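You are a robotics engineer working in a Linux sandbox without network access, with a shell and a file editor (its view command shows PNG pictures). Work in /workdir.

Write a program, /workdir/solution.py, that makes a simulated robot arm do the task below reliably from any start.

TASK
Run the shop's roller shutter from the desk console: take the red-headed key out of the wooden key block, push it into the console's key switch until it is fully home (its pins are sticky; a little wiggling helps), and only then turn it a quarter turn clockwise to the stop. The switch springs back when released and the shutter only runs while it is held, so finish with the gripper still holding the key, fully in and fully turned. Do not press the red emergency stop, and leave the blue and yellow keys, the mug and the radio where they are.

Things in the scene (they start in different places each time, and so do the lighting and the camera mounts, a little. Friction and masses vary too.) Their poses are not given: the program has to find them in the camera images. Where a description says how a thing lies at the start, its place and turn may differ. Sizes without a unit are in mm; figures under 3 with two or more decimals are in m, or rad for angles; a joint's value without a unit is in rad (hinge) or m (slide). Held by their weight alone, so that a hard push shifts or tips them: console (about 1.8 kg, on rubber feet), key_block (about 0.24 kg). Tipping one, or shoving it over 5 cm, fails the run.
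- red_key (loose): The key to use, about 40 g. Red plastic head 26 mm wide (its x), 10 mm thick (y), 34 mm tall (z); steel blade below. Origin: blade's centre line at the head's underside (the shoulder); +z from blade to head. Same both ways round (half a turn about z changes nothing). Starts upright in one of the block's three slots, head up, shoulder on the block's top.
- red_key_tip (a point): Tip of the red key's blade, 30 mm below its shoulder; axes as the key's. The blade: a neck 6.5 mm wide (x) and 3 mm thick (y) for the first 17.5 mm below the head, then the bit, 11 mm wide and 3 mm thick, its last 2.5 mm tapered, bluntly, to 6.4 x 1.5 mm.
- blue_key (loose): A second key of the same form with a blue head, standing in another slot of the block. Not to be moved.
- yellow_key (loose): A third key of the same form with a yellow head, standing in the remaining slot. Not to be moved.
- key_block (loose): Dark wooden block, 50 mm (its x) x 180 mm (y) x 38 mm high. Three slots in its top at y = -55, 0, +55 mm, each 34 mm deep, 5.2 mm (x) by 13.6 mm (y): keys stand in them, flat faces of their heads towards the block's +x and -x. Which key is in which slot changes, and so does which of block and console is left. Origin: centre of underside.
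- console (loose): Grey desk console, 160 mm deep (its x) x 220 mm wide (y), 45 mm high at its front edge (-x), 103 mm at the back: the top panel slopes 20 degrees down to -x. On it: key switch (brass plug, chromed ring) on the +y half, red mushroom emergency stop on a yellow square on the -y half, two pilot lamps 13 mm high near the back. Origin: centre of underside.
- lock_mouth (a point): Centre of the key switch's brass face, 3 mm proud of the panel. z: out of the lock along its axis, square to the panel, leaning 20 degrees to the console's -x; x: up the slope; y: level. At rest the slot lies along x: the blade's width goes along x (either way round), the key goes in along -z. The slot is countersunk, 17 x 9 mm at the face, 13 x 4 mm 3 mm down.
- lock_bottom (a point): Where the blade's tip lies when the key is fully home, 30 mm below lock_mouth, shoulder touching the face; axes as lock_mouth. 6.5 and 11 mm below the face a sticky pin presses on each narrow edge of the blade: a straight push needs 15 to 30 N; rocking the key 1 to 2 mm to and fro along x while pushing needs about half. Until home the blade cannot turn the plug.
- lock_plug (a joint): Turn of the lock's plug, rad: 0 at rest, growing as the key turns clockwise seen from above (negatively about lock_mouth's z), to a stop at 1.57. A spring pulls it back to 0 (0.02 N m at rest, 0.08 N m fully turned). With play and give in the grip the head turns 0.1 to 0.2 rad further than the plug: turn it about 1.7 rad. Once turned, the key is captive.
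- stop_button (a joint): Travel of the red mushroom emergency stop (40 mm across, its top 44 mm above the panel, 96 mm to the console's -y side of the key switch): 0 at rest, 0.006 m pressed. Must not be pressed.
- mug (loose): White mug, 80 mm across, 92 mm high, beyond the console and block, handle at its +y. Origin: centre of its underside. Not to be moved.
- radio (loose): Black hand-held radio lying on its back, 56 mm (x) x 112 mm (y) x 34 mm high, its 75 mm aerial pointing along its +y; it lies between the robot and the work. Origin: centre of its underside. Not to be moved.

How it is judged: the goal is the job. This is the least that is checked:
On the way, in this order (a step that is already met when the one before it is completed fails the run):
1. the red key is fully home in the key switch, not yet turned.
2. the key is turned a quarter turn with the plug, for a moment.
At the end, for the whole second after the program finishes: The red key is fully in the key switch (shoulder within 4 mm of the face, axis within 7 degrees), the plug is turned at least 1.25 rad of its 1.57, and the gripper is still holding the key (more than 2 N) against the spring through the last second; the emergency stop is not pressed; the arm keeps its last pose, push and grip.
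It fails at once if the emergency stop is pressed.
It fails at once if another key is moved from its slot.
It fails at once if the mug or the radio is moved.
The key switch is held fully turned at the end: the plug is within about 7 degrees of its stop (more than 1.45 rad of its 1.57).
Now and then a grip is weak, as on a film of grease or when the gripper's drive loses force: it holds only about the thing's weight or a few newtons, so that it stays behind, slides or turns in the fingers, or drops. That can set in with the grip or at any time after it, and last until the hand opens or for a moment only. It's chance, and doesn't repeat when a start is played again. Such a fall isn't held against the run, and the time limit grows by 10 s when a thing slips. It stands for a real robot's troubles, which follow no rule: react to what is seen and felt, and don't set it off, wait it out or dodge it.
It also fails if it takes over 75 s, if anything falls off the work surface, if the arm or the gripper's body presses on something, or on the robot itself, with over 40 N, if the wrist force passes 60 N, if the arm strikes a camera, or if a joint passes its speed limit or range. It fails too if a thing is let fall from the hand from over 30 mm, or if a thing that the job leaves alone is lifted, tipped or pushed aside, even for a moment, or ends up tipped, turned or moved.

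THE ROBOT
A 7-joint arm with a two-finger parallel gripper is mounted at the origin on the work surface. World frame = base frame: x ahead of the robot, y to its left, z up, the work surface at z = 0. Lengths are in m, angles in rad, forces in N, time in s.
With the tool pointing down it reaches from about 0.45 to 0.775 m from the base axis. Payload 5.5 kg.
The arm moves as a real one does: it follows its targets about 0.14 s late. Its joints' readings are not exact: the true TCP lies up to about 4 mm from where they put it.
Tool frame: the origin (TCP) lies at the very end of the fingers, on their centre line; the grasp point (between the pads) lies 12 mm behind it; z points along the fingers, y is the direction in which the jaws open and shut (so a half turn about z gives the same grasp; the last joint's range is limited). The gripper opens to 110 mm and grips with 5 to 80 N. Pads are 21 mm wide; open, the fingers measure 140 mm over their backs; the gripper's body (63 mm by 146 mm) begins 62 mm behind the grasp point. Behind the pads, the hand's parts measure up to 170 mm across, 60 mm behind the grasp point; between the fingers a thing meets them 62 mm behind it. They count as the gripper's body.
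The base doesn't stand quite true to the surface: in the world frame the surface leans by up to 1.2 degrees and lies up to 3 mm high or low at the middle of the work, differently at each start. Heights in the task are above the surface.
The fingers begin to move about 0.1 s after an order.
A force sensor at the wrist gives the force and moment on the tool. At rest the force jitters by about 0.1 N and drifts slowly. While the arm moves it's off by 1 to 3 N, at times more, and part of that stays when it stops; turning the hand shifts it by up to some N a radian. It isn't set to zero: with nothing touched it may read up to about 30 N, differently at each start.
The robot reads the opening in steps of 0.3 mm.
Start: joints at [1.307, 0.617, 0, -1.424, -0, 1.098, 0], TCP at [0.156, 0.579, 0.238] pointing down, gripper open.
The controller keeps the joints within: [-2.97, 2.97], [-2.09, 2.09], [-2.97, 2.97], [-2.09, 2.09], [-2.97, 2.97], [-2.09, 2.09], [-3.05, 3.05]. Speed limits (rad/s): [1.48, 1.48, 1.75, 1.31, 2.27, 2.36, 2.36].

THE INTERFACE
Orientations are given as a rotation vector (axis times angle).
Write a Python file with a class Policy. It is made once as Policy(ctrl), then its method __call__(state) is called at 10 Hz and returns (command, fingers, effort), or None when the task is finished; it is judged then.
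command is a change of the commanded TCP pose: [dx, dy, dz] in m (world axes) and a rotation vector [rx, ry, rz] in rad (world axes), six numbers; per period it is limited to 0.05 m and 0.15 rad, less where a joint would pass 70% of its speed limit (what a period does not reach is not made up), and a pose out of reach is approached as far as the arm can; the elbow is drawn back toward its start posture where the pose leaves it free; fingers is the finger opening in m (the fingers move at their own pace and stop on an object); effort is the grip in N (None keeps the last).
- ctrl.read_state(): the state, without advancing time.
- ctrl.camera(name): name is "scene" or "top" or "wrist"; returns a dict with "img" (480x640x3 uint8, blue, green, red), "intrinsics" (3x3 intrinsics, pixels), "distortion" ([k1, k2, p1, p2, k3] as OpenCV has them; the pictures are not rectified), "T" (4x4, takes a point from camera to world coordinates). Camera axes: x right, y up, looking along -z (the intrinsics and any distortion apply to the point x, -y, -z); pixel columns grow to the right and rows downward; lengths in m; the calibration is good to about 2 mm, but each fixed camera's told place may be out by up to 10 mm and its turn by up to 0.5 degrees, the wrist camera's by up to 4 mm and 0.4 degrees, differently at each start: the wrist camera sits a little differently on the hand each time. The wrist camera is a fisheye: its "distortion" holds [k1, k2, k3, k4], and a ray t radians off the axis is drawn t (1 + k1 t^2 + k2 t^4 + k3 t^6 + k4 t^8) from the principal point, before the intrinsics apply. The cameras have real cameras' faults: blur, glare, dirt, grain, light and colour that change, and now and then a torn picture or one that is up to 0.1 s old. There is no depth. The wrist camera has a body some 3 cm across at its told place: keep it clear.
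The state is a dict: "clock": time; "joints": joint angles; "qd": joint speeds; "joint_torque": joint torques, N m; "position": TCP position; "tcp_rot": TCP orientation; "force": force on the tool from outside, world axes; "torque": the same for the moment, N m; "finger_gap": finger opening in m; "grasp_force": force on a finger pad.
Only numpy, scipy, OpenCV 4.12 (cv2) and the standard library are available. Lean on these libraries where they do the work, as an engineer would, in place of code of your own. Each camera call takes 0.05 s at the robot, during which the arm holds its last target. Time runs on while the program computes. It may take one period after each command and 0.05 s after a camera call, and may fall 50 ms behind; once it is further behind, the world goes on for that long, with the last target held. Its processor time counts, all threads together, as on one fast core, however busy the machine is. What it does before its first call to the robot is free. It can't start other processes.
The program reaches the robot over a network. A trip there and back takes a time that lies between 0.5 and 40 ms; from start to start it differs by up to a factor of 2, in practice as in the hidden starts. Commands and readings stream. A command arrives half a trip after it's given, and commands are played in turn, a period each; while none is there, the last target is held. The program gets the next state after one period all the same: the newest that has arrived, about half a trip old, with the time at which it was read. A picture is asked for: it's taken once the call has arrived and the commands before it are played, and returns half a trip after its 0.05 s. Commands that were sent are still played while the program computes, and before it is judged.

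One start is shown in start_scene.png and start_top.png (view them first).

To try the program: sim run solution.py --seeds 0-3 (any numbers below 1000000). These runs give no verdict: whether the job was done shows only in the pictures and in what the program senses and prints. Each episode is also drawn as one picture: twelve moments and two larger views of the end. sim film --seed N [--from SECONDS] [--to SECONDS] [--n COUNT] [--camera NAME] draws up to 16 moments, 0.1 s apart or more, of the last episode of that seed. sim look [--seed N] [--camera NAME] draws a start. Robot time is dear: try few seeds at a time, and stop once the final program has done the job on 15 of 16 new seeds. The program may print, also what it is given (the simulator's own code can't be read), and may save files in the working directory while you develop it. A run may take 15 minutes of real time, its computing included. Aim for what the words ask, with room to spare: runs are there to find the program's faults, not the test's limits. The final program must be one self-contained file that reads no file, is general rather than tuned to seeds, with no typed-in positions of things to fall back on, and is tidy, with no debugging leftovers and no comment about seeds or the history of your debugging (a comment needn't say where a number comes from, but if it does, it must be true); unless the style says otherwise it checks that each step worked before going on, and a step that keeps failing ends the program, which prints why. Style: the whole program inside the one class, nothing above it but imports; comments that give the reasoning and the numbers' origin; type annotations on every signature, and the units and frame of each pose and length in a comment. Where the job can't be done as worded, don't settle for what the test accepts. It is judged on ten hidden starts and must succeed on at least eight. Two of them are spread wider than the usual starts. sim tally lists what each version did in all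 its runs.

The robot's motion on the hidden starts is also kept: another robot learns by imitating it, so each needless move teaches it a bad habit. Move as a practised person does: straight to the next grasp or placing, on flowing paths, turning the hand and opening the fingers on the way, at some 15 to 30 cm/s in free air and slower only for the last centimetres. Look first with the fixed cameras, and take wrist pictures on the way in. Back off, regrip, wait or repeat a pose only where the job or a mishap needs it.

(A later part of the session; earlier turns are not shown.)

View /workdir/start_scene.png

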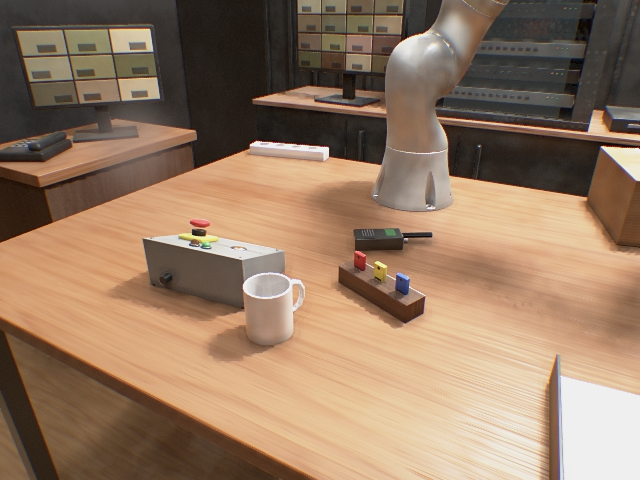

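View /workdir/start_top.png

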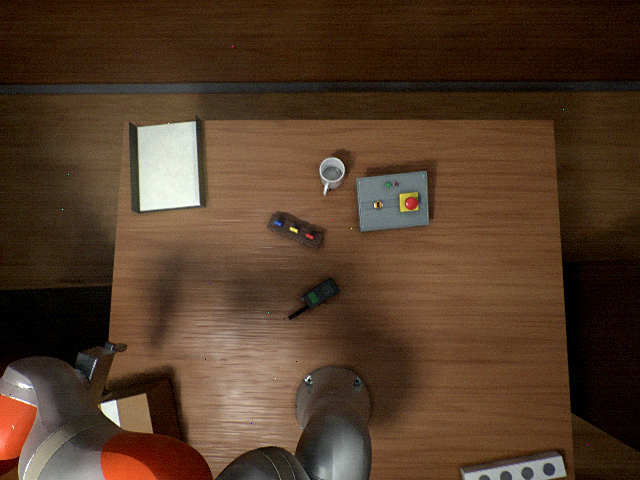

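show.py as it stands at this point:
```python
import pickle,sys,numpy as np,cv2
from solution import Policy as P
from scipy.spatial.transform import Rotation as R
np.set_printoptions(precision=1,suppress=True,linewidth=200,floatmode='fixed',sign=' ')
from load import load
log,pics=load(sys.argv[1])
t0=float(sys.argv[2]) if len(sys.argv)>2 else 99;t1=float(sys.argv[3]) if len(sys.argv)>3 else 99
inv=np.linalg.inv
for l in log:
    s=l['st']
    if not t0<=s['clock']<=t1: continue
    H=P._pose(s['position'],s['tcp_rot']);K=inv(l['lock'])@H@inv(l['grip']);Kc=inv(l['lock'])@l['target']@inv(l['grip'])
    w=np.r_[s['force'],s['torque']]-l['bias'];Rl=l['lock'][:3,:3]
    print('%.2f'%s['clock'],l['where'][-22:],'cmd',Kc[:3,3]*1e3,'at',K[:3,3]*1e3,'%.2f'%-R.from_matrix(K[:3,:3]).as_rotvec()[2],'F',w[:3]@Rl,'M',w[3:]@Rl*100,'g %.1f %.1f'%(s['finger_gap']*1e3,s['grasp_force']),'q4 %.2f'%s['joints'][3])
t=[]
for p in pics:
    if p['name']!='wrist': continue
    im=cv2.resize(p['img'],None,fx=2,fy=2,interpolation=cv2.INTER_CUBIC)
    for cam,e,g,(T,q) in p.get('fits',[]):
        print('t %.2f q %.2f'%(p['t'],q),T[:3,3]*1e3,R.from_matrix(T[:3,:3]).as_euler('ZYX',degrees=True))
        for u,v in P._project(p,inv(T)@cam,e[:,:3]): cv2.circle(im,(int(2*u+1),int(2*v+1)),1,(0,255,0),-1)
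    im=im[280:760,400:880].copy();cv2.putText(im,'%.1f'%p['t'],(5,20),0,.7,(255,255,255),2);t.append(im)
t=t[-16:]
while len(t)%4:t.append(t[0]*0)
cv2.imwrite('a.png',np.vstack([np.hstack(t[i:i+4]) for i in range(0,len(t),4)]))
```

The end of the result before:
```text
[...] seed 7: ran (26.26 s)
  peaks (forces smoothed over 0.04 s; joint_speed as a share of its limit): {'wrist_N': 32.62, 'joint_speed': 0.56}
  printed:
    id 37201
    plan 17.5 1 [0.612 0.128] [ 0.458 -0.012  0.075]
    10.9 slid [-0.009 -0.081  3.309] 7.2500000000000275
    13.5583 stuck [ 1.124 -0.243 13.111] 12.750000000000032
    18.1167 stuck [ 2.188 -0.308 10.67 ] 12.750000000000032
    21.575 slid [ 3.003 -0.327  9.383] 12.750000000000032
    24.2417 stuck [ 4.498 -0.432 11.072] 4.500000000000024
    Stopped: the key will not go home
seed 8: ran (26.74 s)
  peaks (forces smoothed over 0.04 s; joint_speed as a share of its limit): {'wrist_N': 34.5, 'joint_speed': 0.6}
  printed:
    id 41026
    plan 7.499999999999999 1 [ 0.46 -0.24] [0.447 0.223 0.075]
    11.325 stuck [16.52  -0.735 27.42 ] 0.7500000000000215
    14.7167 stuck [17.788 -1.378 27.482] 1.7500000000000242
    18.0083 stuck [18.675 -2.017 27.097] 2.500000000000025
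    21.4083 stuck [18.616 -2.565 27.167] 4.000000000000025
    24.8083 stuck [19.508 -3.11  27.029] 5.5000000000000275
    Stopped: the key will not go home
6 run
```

```bash
cd /workdir; python3 show.py 40598 8 14 | cut -c1-160; cp a.png b.png;  python3 show.py 41026 8 10 | cut -c1-160; cp a.png c.png; python3 show.py 37201 7.5 12.5 | cut -c1-160
```

View /workdir/b.png

View /workdir/c.png

```text
8.05 _insert/_push cmd [-0.0  0.0 32.4] at [-0.0  0.1 39.6] 0.00 F [ 0.0  0.0  0.0] M [ 0.0  0.0  0.0] g 9.9 17.0 q4 -1.86
8.15 _insert/_push cmd [-0.0 -0.0 30.8] at [-0.1  0.1 35.8] 0.00 F [-0.6 -0.8  0.6] M [-0.3 -0.9  0.8] g 9.9 17.0 q4 -1.85
8.25 _insert/_push cmd [-0.0 -0.0 29.3] at [-0.0 -0.0 33.4] 0.00 F [-0.6  0.1  0.8] M [ 1.0 -0.3  1.0] g 9.9 17.0 q4 -1.85
8.35 _insert/_push cmd [-0.0 -0.0 27.8] at [-0.0 -0.0 31.7] 0.00 F [-0.5 -0.3  1.0] M [-0.2 -0.9  0.9] g 9.9 17.0 q4 -1.85
8.45 _insert/_push cmd [-0.0 -0.0 26.2] at [-0.1  0.0 30.1] 0.00 F [-0.6 -0.2  0.9] M [ 0.9 -0.1  1.2] g 9.9 17.0 q4 -1.85
8.55 _insert/_push cmd [-0.1 -0.0 24.7] at [-0.1 -0.0 28.5] 0.00 F [-0.5  0.1  0.9] M [ 0.6 -1.1  1.2] g 9.9 17.0 q4 -1.85
8.65 _insert/_push cmd [-0.1 -0.0 23.1] at [-0.0 -0.0 27.0] 0.00 F [-0.5 -0.1  0.9] M [-0.2 -1.4  0.6] g 9.9 17.0 q4 -1.84
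8.75 _insert/_push cmd [-0.1 -0.0 21.6] at [-0.1 -0.0 25.5] 0.00 F [-0.2 -0.4  1.0] M [ 0.3  0.5  0.2] g 9.9 17.0 q4 -1.84
8.85 _insert/_push cmd [-0.1 -0.0 20.1] at [-0.1 -0.0 23.9] 0.00 F [-0.9 -0.6  1.5] M [-0.6  7.2  0.6] g 9.9 17.0 q4 -1.84
8.95 _insert/_push cmd [-0.1 -0.0 18.6] at [-0.1 -0.1 22.4] 0.00 F [-1.0 -0.2  1.3] M [ 0.2  7.2 -0.1] g 9.9 17.0 q4 -1.84
9.05 _insert/_push cmd [-0.1 -0.1 17.1] at [-0.1  0.0 20.9] 0.00 F [-1.1 -0.4  1.6] M [ 1.2  7.0  1.2] g 9.9 17.0 q4 -1.84
9.15 _insert/_push cmd [-0.1 -0.1 15.6] at [-0.2 -0.0 19.4] 0.00 F [-0.9 -0.4  1.6] M [ 0.5  5.9  2.0] g 9.9 17.0 q4 -1.84
9.25 _insert/_push cmd [-0.2 -0.1 14.1] at [-0.2  0.0 17.9] 0.00 F [-1.0 -0.5  1.4] M [ 0.3  6.5  1.4] g 9.9 17.0 q4 -1.84
9.35 _insert/_push cmd [-0.2 -0.1 12.7] at [-0.1 -0.1 16.4] 0.00 F [-0.1  0.1  3.4] M [ 4.5 -5.1  0.8] g 9.9 17.0 q4 -1.83
9.45 _insert/_push cmd [-0.2 -0.1 11.3] at [-0.1 -0.1 14.9] 0.00 F [-0.8 -0.1  3.2] M [ 5.0 -4.8 -0.0] g 9.9 17.0 q4 -1.83
9.55 _insert/_push cmd [-0.2 -0.1  9.9] at [-0.2 -0.0 13.5] -0.00 F [-0.5 -0.2  3.1] M [ 5.3 -4.0  0.5] g 9.9 17.0 q4 -1.83
9.65 _insert/_push cmd [-0.2 -0.1  8.6] at [-0.1 -0.0 12.1] 0.00 F [-0.1 -0.3  3.4] M [ 5.7 -4.9  0.7] g 9.9 17.0 q4 -1.83
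9.75 _insert/_push cmd [-0.2 -0.1 15.2] at [-0.1 -0.1 18.8] 0.00 F [ 0.1 -0.2  3.7] M [ 10.0 -13.7   0.8] g 9.9 17.0 q4 -1.83
9.93 _insert/_push cmd [-0.2 -0.1 13.7] at [-0.1 -0.1 16.8] 0.00 F [-0.1 -0.0  1.5] M [  3.5 -15.9   0.7] g 9.9 17.0 q4 -1.83
10.03 _insert/_push cmd [-0.2 -0.1 12.3] at [-0.1 -0.1 15.8] 0.00 F [-0.6 -0.4  2.5] M [ 0.6 -8.3  0.6] g 9.9 17.0 q4 -1.83
10.12 _insert/_push cmd [-0.2 -0.1 10.8] at [-0.1 -0.1 14.5] -0.00 F [-0.4 -0.2  2.2] M [ 1.4 -6.2  0.7] g 9.9 17.0 q4 -1.82
10.22 _insert/_push cmd [-0.2 -0.1  9.3] at [-0.2 -0.1 13.1] 0.00 F [-0.6 -0.4  1.7] M [ 0.9 -3.2  0.4] g 9.9 17.0 q4 -1.82
10.32 _insert/_push cmd [-0.2 -0.1  7.1] at [-0.2 -0.1 10.8] 0.00 F [-0.3 -0.2  1.4] M [-0.6 -6.8  0.5] g 9.9 17.0 q4 -1.82
10.50 _insert/_push cmd [-0.2 -0.1  5.6] at [-0.2 -0.2  8.8] 0.00 F [-0.2 -0.0  1.4] M [  1.2 -14.1   1.1] g 9.9 17.0 q4 -1.82
10.60 _insert/_push cmd [-0.2 -0.1  4.1] at [-0.1 -0.1  7.8] 0.00 F [-0.4 -0.3  1.2] M [ 0.5 -9.9  0.2] g 9.9 17.0 q4 -1.82
10.70 _insert/_push cmd [-0.3 -0.1  2.5] at [-0.2 -0.1  6.3] -0.00 F [-0.7 -0.6  1.2] M [-0.8 -7.4  0.0] g 9.9 17.0 q4 -1.82
10.80 _insert/_push cmd [-0.3 -0.1  1.5] at [-0.2 -0.1  4.9] 0.00 F [-0.5 -0.3  1.0] M [-0.7 -0.9  0.3] g 9.9 17.0 q4 -1.81
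10.90 _insert/_push cmd [-0.3 -0.1 -0.2] at [-0.3 -0.1  1.8] 0.00 F [-1.1 -0.5  1.2] M [-1.2 -0.9  0.6] g 9.9 17.0 q4 -1.81
11.07 _insert/_push cmd [-0.3 -0.2 -0.5] at [-0.3 -0.2  0.2] 0.00 F [-0.5 -0.2  1.0] M [-0.4 -1.3  0.9] g 9.9 17.0 q4 -1.81
11.18 rt/_regrip/_open/_hold cmd [-0.3 -0.2  0.5] at [-0.3 -0.1  0.9] 0.00 F [-0.7 -0.4  0.9] M [-0.1 -1.4  1.4] g 9.9 17.0 q4 -1.81
11.36 rt/_regrip/_open/_hold cmd [-0.3 -0.2  0.5] at [-0.3 -0.1  0.5] 0.00 F [-0.7 -0.4  0.9] M [ 0.4 -0.9  0.9] g 9.9 17.0 q4 -1.81
11.46 insert/_regrip/_follow cmd [-0.3 -0.1  6.5] at [-0.3 -0.2  0.5] 0.00 F [-0.5 -0.4  1.3] M [ 0.0 -2.6  0.9] g 16.1 0.0 q4 -1.81
11.56 insert/_regrip/_follow cmd [-0.3 -0.1  8.4] at [-0.3 -0.1  0.7] 0.00 F [-0.6 -0.4  0.3] M [ 0.8 -3.6  1.2] g 17.9 0.0 q4 -1.81
11.66 _insert/_regrip/_hold cmd [-0.3 -0.1  8.4] at [-0.3 -0.2  3.9] 0.00 F [-0.5 -0.2  2.0] M [ 0.8 -3.2  0.9] g 17.9 0.0 q4 -1.81
11.76 _insert/_regrip/_hold cmd [-0.3 -0.1  8.4] at [-0.2 -0.2  6.9] 0.00 F [-1.0 -0.8  1.7] M [-0.5 -0.9 -0.6] g 17.9 0.0 q4 -1.82
11.86 t/_regrip/_close/_hold cmd [-0.3 -0.1  8.4] at [-0.2 -0.2  8.1] 0.00 F [ 0.0  0.0  0.0] M [ 0.0  0.0  0.0] g 17.9 0.0 q4 -1.82
11.96 t/_regrip/_close/_hold cmd [-0.3 -0.1  8.4] at [-0.2 -0.2  8.3] 0.00 F [ 0.1  0.3 -0.4] M [ 0.2  0.3  0.2] g 17.9 0.0 q4 -1.82
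12.06 _insert/_push cmd [-0.3 -0.1  8.0] at [-0.3 -0.1  9.6] 0.00 F [ 0.2  0.2 -0.1] M [-2.7 -0.8  0.3] g 9.9 17.0 q4 -1.82
12.24 _insert/_push cmd [-0.3 -0.1  6.5] at [-0.2 -0.1  9.6] 0.00 F [ 0.2  0.2  0.7] M [-0.9  1.0  0.3] g 9.9 17.0 q4 -1.82
12.34 _insert/_push cmd [-0.3 -0.1  6.3] at [-0.1 -0.2  8.8] 0.00 F [-0.6  0.6 16.8] M [ 2.8 37.8 -0.3] g 9.9 17.0 q4 -1.82
12.44 _insert/_push cmd [-0.2 -0.1  6.3] at [ 0.4 -0.3  7.7] 0.00 F [  3.4   1.1  21.5] M [ 19.1 -36.7  -0.9] g 9.9 17.0 q4 -1.82
12.54 _insert/_push cmd [-0.1 -0.1  6.3] at [ 0.6 -0.3  7.0] -0.00 F [  4.5   1.2  22.4] M [ 20.8 -57.8  -2.0] g 9.9 17.0 q4 -1.82
12.64 _insert/_push cmd [-0.1 -0.1  6.3] at [ 0.7 -0.3  6.8] -0.00 F [  4.3   0.8  23.5] M [ 15.5 -54.1  -0.9] g 9.9 17.0 q4 -1.81
12.74 _insert/_push cmd [ 0.0 -0.0  6.2] at [ 0.8 -0.3  6.8] 0.00 F [  3.8   1.0  23.7] M [ 13.4 -44.4  -1.3] g 9.9 17.0 q4 -1.81
12.84 _insert/_push cmd [ 0.1 -0.0  6.2] at [ 0.8 -0.3  6.8] 0.00 F [  3.5   0.9  23.1] M [ 12.3 -40.1  -0.6] g 9.9 17.0 q4 -1.81
12.94 _insert/_push cmd [ 0.2 -0.0  6.2] at [ 0.8 -0.2  6.7] -0.00 F [  3.2   0.4  22.9] M [  4.6 -31.2  -0.5] g 9.9 17.0 q4 -1.81
13.04 _insert/_push cmd [ 0.2 -0.0  6.2] at [ 0.9 -0.3  6.7] 0.00 F [  2.8   0.5  21.6] M [  4.6 -27.2  -1.2] g 9.9 17.0 q4 -1.81
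13.14 _insert/_push cmd [ 0.3  0.0  6.1] at [ 0.9 -0.2  6.6] -0.00 F [  2.7   0.1  22.6] M [ -1.8 -19.2  -0.2] g 9.9 17.0 q4 -1.81
13.24 _insert/_push cmd [ 0.3  0.0  6.1] at [ 1.0 -0.2  6.6] -0.00 F [  2.5   0.1  22.1] M [ -2.8 -19.0  -0.1] g 9.9 17.0 q4 -1.81
13.34 _insert/_push cmd [ 0.4  0.0  6.1] at [ 1.0 -0.2  6.6] -0.00 F [ 2.5 -0.0 21.9] M [ -5.9 -16.5  -0.2] g 9.9 17.0 q4 -1.81
13.44 _insert/_push cmd [ 0.4  0.0  6.0] at [ 1.0 -0.3  6.5] 0.00 F [  2.4   0.0  21.4] M [ -0.7 -16.2  -0.1] g 9.9 17.0 q4 -1.81
13.54 _insert/_push cmd [ 0.5  0.0  6.0] at [ 1.1 -0.2  6.5] 0.00 F [ 2.2 -0.1 21.6] M [ -6.0 -13.7   0.4] g 9.9 17.0 q4 -1.81
13.64 _insert/_follow cmd [  0.5   0.0  16.0] at [ 1.1 -0.2 10.4] -0.00 F [ 2.2 -0.1 21.4] M [ -7.3 -13.0  -0.3] g 9.9 17.0 q4 -1.81
13.82 _insert/_follow cmd [  0.5   0.0  26.0] at [ 1.1 -0.2 10.5] 0.00 F [ 2.5 -0.7 10.7] M [-17.5 -29.8   0.0] g 9.9 17.0 q4 -1.81
13.92 _insert/_follow cmd [  0.5   0.0  36.0] at [  0.7   0.0  13.7] 0.00 F [ 0.9  0.4 -1.7] M [ -0.5 -14.2   0.1] g 9.9 17.0 q4 -1.82
t 0.00 q 0.72 [ 2.1  3.6 -1.1] [ 0.0  0.0  0.0]
t 3.03 q 0.62 [ 2.0  3.6 -1.2] [ 0.1 -0.0  0.1]
t 3.03 q 0.72 [ 563.2  121.9    2.5] [-32.2  -0.3   0.1]
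t 3.41 q 0.59 [ 562.6  121.8    1.3] [-32.3   0.0   0.1]
t 7.08 q 0.83 [ 567.9 -196.9   73.7] [ -7.4 -19.9   0.4]
t 7.47 q 0.82 [ 567.9 -197.1   73.7] [ -7.4 -19.9   0.3]
8.03 _carry/_follow cmd [ -0.8 -57.6 120.4] at [  12.2 -129.3  127.3] -0.12 F [ 3.1  2.2  9.4] M [-10.6   8.1   4.7] g 9.9 17.0 q4 -2.09
8.13 _carry/_follow cmd [ -0.4 -35.3 115.4] at [  14.0 -103.3  125.2] -0.07 F [  2.0   1.8  10.4] M [-10.1  13.7   5.0] g 9.9 17.0 q4 -2.09
8.23 _carry/_follow cmd [ -0.2 -17.5 109.2] at [ 14.8 -76.9 122.2] -0.03 F [  1.4   1.8  11.4] M [-6.2 15.9  4.0] g 9.9 17.0 q4 -2.09
8.33 _carry/_follow cmd [ -0.1  -5.3 101.2] at [ 15.2 -52.1 118.1] -0.01 F [  4.3   2.7  10.2] M [-2.3 17.9  3.5] g 9.9 17.0 q4 -2.08
8.43 _carry/_follow cmd [-0.0 -0.4 92.2] at [ 15.4 -31.2 112.7] -0.00 F [ 3.2  3.9  9.4] M [-1.0 17.5  4.7] g 9.9 17.0 q4 -2.06
8.53 _carry/_follow cmd [  0.0   0.0  90.0] at [ 15.5 -15.3 105.9] -0.00 F [ 2.4  4.2  9.7] M [  1.2  18.1   3.7] g 9.9 17.0 q4 -2.05
8.63 _carry/_close_in cmd [-0.2 -0.7 76.9] at [15.2 -8.1 93.9] 0.02 F [ 3.3  3.8  9.4] M [  0.5  17.1   4.5] g 9.9 17.0 q4 -2.04
8.83 _carry/_close_in cmd [-0.1 -0.2 67.9] at [15.2 -3.1 86.0] 0.02 F [  2.6   1.7  10.0] M [-10.7  18.7   5.1] g 9.9 17.0 q4 -2.03
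8.93 _carry/_close_in cmd [-0.1 -0.1 59.0] at [15.4 -2.2 81.5] 0.02 F [ 3.2  1.5  8.9] M [-9.4 18.4  5.3] g 9.9 17.0 q4 -2.02
9.03 _carry/_close_in cmd [-0.2  0.0 50.2] at [15.1 -1.1 73.6] 0.01 F [ 3.8  1.5  9.0] M [-8.1 17.7  5.1] g 9.9 17.0 q4 -2.02
9.22 _carry/_close_in cmd [-0.1  0.0 43.1] at [14.9 -0.6 60.1] -0.00 F [ 2.6  1.8  9.5] M [-8.6 18.1  5.3] g 9.9 17.0 q4 -2.01
9.32 _carry/_close_in cmd [-0.0  0.0 37.6] at [15.1 -0.5 54.9] -0.00 F [  3.5   1.7  10.0] M [-9.0 16.8  5.1] g 9.9 17.0 q4 -2.01
9.43 _carry/_close_in cmd [-0.0 -0.0 34.0] at [15.3 -0.5 47.7] -0.00 F [ 2.7  1.6  8.1] M [-9.2 16.4  5.5] g 9.9 17.0 q4 -2.00
9.53 _insert/_push cmd [-0.0 -0.0 32.4] at [15.3 -0.6 41.3] 0.00 F [ 0.0  0.0  0.0] M [ 0.0  0.0  0.0] g 9.9 17.0 q4 -2.00
9.62 _insert/_push cmd [ 0.0 -0.0 30.8] at [15.4 -0.6 36.5] 0.00 F [ 0.9 -1.1 -0.3] M [-0.2  0.5 -0.2] g 9.9 17.0 q4 -2.00
9.72 _insert/_push cmd [ 0.0 -0.0 29.2] at [15.4 -0.6 33.5] 0.00 F [ 0.6 -1.0  0.3] M [ 0.1 -0.1 -0.5] g 9.9 17.0 q4 -1.99
9.82 _insert/_push cmd [ 0.1 -0.1 27.7] at [15.4 -0.7 31.6] 0.00 F [ 1.3 -1.1  0.2] M [-0.3  1.2  0.2] g 9.9 17.0 q4 -1.99
9.93 _insert/_push cmd [ 0.1 -0.1 26.1] at [15.4 -0.6 30.0] 0.00 F [ 0.9 -0.8  0.1] M [ 0.3  0.6 -0.2] g 9.9 17.0 q4 -1.99
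t 0.00 q 0.83 [-0.3 -0.5  0.2] [-0.0  0.0 -0.1]
t 4.05 q 0.82 [-0.2 -0.5  0.3] [-0.1  0.0 -0.1]
t 4.05 q 0.64 [ 461.7 -233.2    0.3] [-13.7   0.3  -0.2]
t 4.44 q 0.68 [ 462.8 -231.9    3.5] [-13.4   0.4  -0.2]
t 4.83 q 0.65 [ 462.9 -232.0    4.1] [-13.5   0.4  -0.1]
t 8.63 q 0.84 [ 444.9  224.5   78.6] [ 10.4 -19.8  -0.5]
t 9.03 q 0.77 [ 445.1  224.5   78.6] [ 10.3 -19.6  -0.3]
7.56 _carry/_close_in cmd [-0.1  0.0 44.8] at [-0.8  0.0 62.9] 0.00 F [  5.2 -11.3  -0.2] M [-22.0  -0.8  23.8] g 9.9 13.3 q4 -2.05
7.66 _carry/_close_in cmd [-0.0  0.0 38.9] at [-0.4  0.1 57.1] 0.00 F [  5.3 -10.5  -0.8] M [-21.5  -3.0  23.6] g 9.9 13.3 q4 -2.05
7.76 _carry/_close_in cmd [-0.0  0.0 34.8] at [-0.2  0.1 49.6] -0.00 F [  5.2 -11.1  -1.4] M [-21.7  -5.1  23.8] g 9.9 13.3 q4 -2.04
7.86 _carry/_close_in cmd [-0.0 -0.0 34.0] at [-0.1  0.1 42.8] -0.00 F [  5.7 -11.0  -1.1] M [-22.0  -5.4  23.4] g 9.9 13.3 q4 -2.04
7.96 _insert/_push cmd [-0.0 -0.0 32.4] at [-0.0  0.0 37.7] -0.00 F [ 0.0  0.0  0.0] M [ 0.0  0.0  0.0] g 9.9 13.3 q4 -2.03
8.06 _insert/_push cmd [-0.0  0.0 30.8] at [-0.1  0.0 35.0] -0.00 F [-0.5  0.2  0.6] M [ 0.9  0.2  0.2] g 9.9 13.3 q4 -2.03
8.16 _insert/_push cmd [-0.0  0.0 29.3] at [-0.0  0.0 33.4] -0.00 F [-0.5  0.3  0.3] M [ 1.6  1.0 -0.0] g 9.9 13.3 q4 -2.03
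8.26 _insert/_push cmd [-0.0  0.0 27.7] at [-0.0 -0.0 31.8] 0.00 F [-0.1 -0.2  0.6] M [ 1.2  1.4 -0.1] g 9.9 13.3 q4 -2.03
8.36 _insert/_push cmd [-0.0  0.0 26.1] at [-0.0  0.0 30.3] -0.00 F [ 0.0  0.0 -0.1] M [ 1.4  1.4  0.4] g 9.9 13.3 q4 -2.03
8.46 _insert/_push cmd [-0.0  0.0 24.5] at [-0.0  0.0 28.7] 0.00 F [-0.1  0.4  0.4] M [ 0.4  1.7 -0.0] g 9.9 13.3 q4 -2.03
8.56 _insert/_push cmd [-0.0  0.0 22.9] at [-0.0  0.0 27.1] -0.00 F [-0.1  0.4  0.3] M [ 0.7  1.0  0.9] g 9.9 13.3 q4 -2.03
8.66 _insert/_push cmd [-0.0  0.0 21.4] at [  0.0   0.0  25.5] -0.00 F [-0.1  0.3  0.4] M [ 1.2  3.8  0.2] g 9.9 13.3 q4 -2.02
8.76 _insert/_push cmd [-0.0  0.0 19.8] at [-0.0  0.0 24.0] -0.00 F [-0.4 -0.0  0.9] M [ 2.1  8.2  0.0] g 9.9 13.3 q4 -2.02
8.86 _insert/_push cmd [-0.0  0.0 18.3] at [-0.1  0.0 22.4] -0.00 F [-0.3  0.3  0.4] M [ 1.3  5.7 -0.4] g 9.9 13.3 q4 -2.02
8.96 _insert/_push cmd [-0.0  0.0 16.7] at [-0.1  0.0 20.8] -0.00 F [-0.2  0.5  0.7] M [ 0.9  6.9  0.2] g 9.9 13.3 q4 -2.02
9.06 _insert/_push cmd [-0.0  0.1 15.2] at [-0.0  0.0 19.3] 0.00 F [-0.1  0.6  1.9] M [ 5.1  6.5 -1.8] g 9.9 13.3 q4 -2.02
9.16 _insert/_push cmd [-0.0  0.1 13.7] at [-0.0  0.0 17.7] 0.00 F [ 0.3  0.2  1.7] M [ 0.3  7.2 -0.0] g 9.9 13.3 q4 -2.02
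9.26 _insert/_push cmd [-0.0  0.1 12.2] at [-0.0  0.1 16.2] -0.00 F [-0.2 -0.0  1.4] M [-2.3  8.2  1.4] g 9.9 13.3 q4 -2.02
9.36 _insert/_push cmd [-0.1  0.1 10.8] at [-0.1  0.1 14.7] -0.00 F [-0.2 -0.0  2.0] M [-3.5  6.8  1.0] g 9.9 13.3 q4 -2.02
9.46 _insert/_push cmd [-0.0  0.1  9.3] at [  0.0   0.1  13.2] -0.00 F [ 0.5  0.2  2.6] M [ 6.9 -4.0 -1.3] g 9.9 17.0 q4 -2.02
9.56 _insert/_push cmd [-0.0  0.1 13.1] at [  0.0   0.1  17.0] 0.00 F [ 0.5  1.0  0.8] M [ 11.3 -13.2  -2.2] g 9.9 17.0 q4 -2.01
9.74 _insert/_push cmd [-0.0  0.1 11.5] at [  0.0   0.1  14.9] -0.00 F [ 0.3  0.2  1.4] M [ 2.2 -9.3 -0.1] g 9.9 17.0 q4 -2.01
9.84 _insert/_push cmd [-0.0  0.1 10.1] at [-0.0  0.1 13.9] -0.00 F [ 0.3  0.4  1.8] M [ 3.7 -2.8 -0.4] g 9.9 17.0 q4 -2.01
9.94 _insert/_push cmd [-0.0  0.1  8.6] at [  0.0   0.1  12.5] -0.00 F [ 0.4  0.1  1.5] M [ 3.5 -3.2 -0.4] g 9.9 17.0 q4 -2.01
10.04 _insert/_push cmd [-0.0  0.1  7.0] at [  0.0   0.1  11.0] -0.00 F [ 0.4  0.4  0.6] M [ -0.1 -15.7   0.4] g 9.9 17.0 q4 -2.01
10.14 _insert/_push cmd [ 0.0  0.1  5.2] at [ 0.1  0.1  9.3] 0.00 F [ 0.5 -1.1  0.8] M [-28.9 -16.2   8.2] g 9.9 17.0 q4 -2.01
10.32 _insert/_push cmd [ 0.0  0.0  3.7] at [ 0.0  0.0  7.0] 0.00 F [ 0.3 -1.5  0.9] M [-38.8 -12.4  11.1] g 9.9 17.0 q4 -2.01
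10.43 _insert/_push cmd [ 0.0  0.0  2.1] at [ 0.1  0.0  6.0] -0.00 F [ 0.1 -1.7  0.9] M [-41.8  -2.6  11.5] g 9.9 17.0 q4 -2.00
10.53 _insert/_push cmd [ 0.0 -0.0  1.5] at [-0.0 -0.0  4.6] -0.00 F [-0.2 -1.9  1.0] M [-37.5   3.5  10.0] g 9.9 17.0 q4 -2.00
10.62 _insert/_push cmd [ 0.0 -0.1  1.2] at [ 0.0 -0.0  3.1] 0.00 F [-0.3 -1.5  1.1] M [-32.1   3.4   9.6] g 9.9 17.0 q4 -2.00
10.72 _insert/_push cmd [-0.0 -0.1  1.7] at [-0.0 -0.1  4.0] 0.00 F [-0.5 -1.1  0.9] M [-27.3   2.6   7.7] g 9.9 17.0 q4 -2.00
10.90 rt/_regrip/_open/_hold cmd [-0.0 -0.1  1.7] at [-0.0 -0.1  3.3] 0.00 F [-0.2 -0.8  1.0] M [-21.8   3.5   6.3] g 9.9 17.0 q4 -2.00
11.08 rt/_regrip/_open/_hold cmd [-0.0 -0.1  1.7] at [ 0.0 -0.2  2.0] 0.00 F [ 0.2 -1.3  9.1] M [-35.3  36.5   9.5] g 9.9 17.0 q4 -2.00
11.18 rt/_regrip/_open/_hold cmd [-0.0 -0.1  1.7] at [ 0.0 -0.1  1.8] 0.00 F [-0.2  0.1  0.9] M [ 0.9 -0.2 -1.0] g 15.8 0.0 q4 -2.00
11.28 insert/_regrip/_follow cmd [-0.0 -0.1  7.7] at [ 0.0 -0.1  1.7] -0.00 F [-0.0  0.2  0.7] M [ 1.1  1.1 -0.2] g 17.6 0.0 q4 -2.00
11.38 insert/_regrip/_follow cmd [-0.0 -0.1  9.7] at [-0.0  0.0  1.9] -0.00 F [-0.2  0.2 -0.3] M [ 2.0 -1.5 -0.0] g 17.9 0.0 q4 -2.00
11.48 insert/_regrip/_follow cmd [-0.0 -0.1 10.6] at [-0.1 -0.1  4.8] -0.00 F [-0.0  0.1  0.8] M [ 1.3  1.0  0.3] g 17.9 0.0 q4 -2.00
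11.58 _insert/_regrip/_hold cmd [-0.0 -0.1 10.6] at [ 0.0 -0.0  8.1] 0.00 F [ 0.1 -0.1  1.0] M [ 0.7  1.2  0.5] g 17.9 0.0 q4 -2.00
11.68 _insert/_regrip/_hold cmd [-0.0 -0.1 10.6] at [ 0.0 -0.1  9.8] -0.00 F [ 0.0  0.1  1.1] M [ 1.0  1.2  0.1] g 17.9 0.0 q4 -2.01
11.78 t/_regrip/_close/_hold cmd [-0.0 -0.1 10.6] at [ 0.0 -0.0 10.4] 0.00 F [ 0.0  0.0  0.0] M [ 0.0  0.0  0.0] g 17.9 0.0 q4 -2.01
11.88 t/_regrip/_close/_hold cmd [-0.0 -0.1 10.6] at [ 0.0 -0.1 10.6] -0.00 F [-0.1  0.2  0.1] M [-0.1 -0.7 -0.6] g 17.9 0.0 q4 -2.01
11.98 _insert/_push cmd [-0.0 -0.1 14.0] at [ 0.1 -0.0 15.6] -0.00 F [ 0.3 -0.1  0.2] M [-4.3 -2.2  1.1] g 9.9 17.0 q4 -2.01
12.16 _insert/_push cmd [ 0.0 -0.1 12.4] at [-0.0 -0.1 15.6] -0.00 F [ 0.4 -0.4  0.9] M [-11.5   0.2   3.1] g 9.9 17.0 q4 -2.01
12.26 _insert/_push cmd [ 0.0 -0.1 12.2] at [ 0.1 -0.0 14.8] -0.00 F [ 1.7 -0.3 14.6] M [-16.5  74.3   4.8] g 9.9 17.0 q4 -2.01
12.36 _insert/_push cmd [-0.6 -0.1 12.3] at [ 0.2 -0.1 13.7] 0.00 F [ 5.4 -1.6 26.9] M [-32.8  86.9  10.7] g 9.9 17.0 q4 -2.00
12.46 _insert/_push cmd [ 0.3 -0.2 12.4] at [ 0.5 -0.1 12.9] 0.00 F [ 6.8 -1.6 29.5] M [-34.8  72.3  11.1] g 9.9 17.0 q4 -2.00
t 0.00 q 0.71 [ 0.3  0.3  0.5] [ 0.2  0.1 -0.0]
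t 3.23 q 0.74 [ 0.2  0.5  0.5] [ 0.3  0.1 -0.1]
t 3.23 q 0.65 [ 613.3  128.2    4.9] [-0.1 -0.3  0.2]
t 3.61 q 0.70 [ 613.3  128.9    6.2] [ 0.0 -0.3  0.2]
t 6.99 q 0.77 [459.9  -9.6  77.5] [ -9.2 -20.1   0.4]
t 7.38 q 0.75 [460.2  -9.7  77.8] [ -9.2 -19.8   0.3]
```

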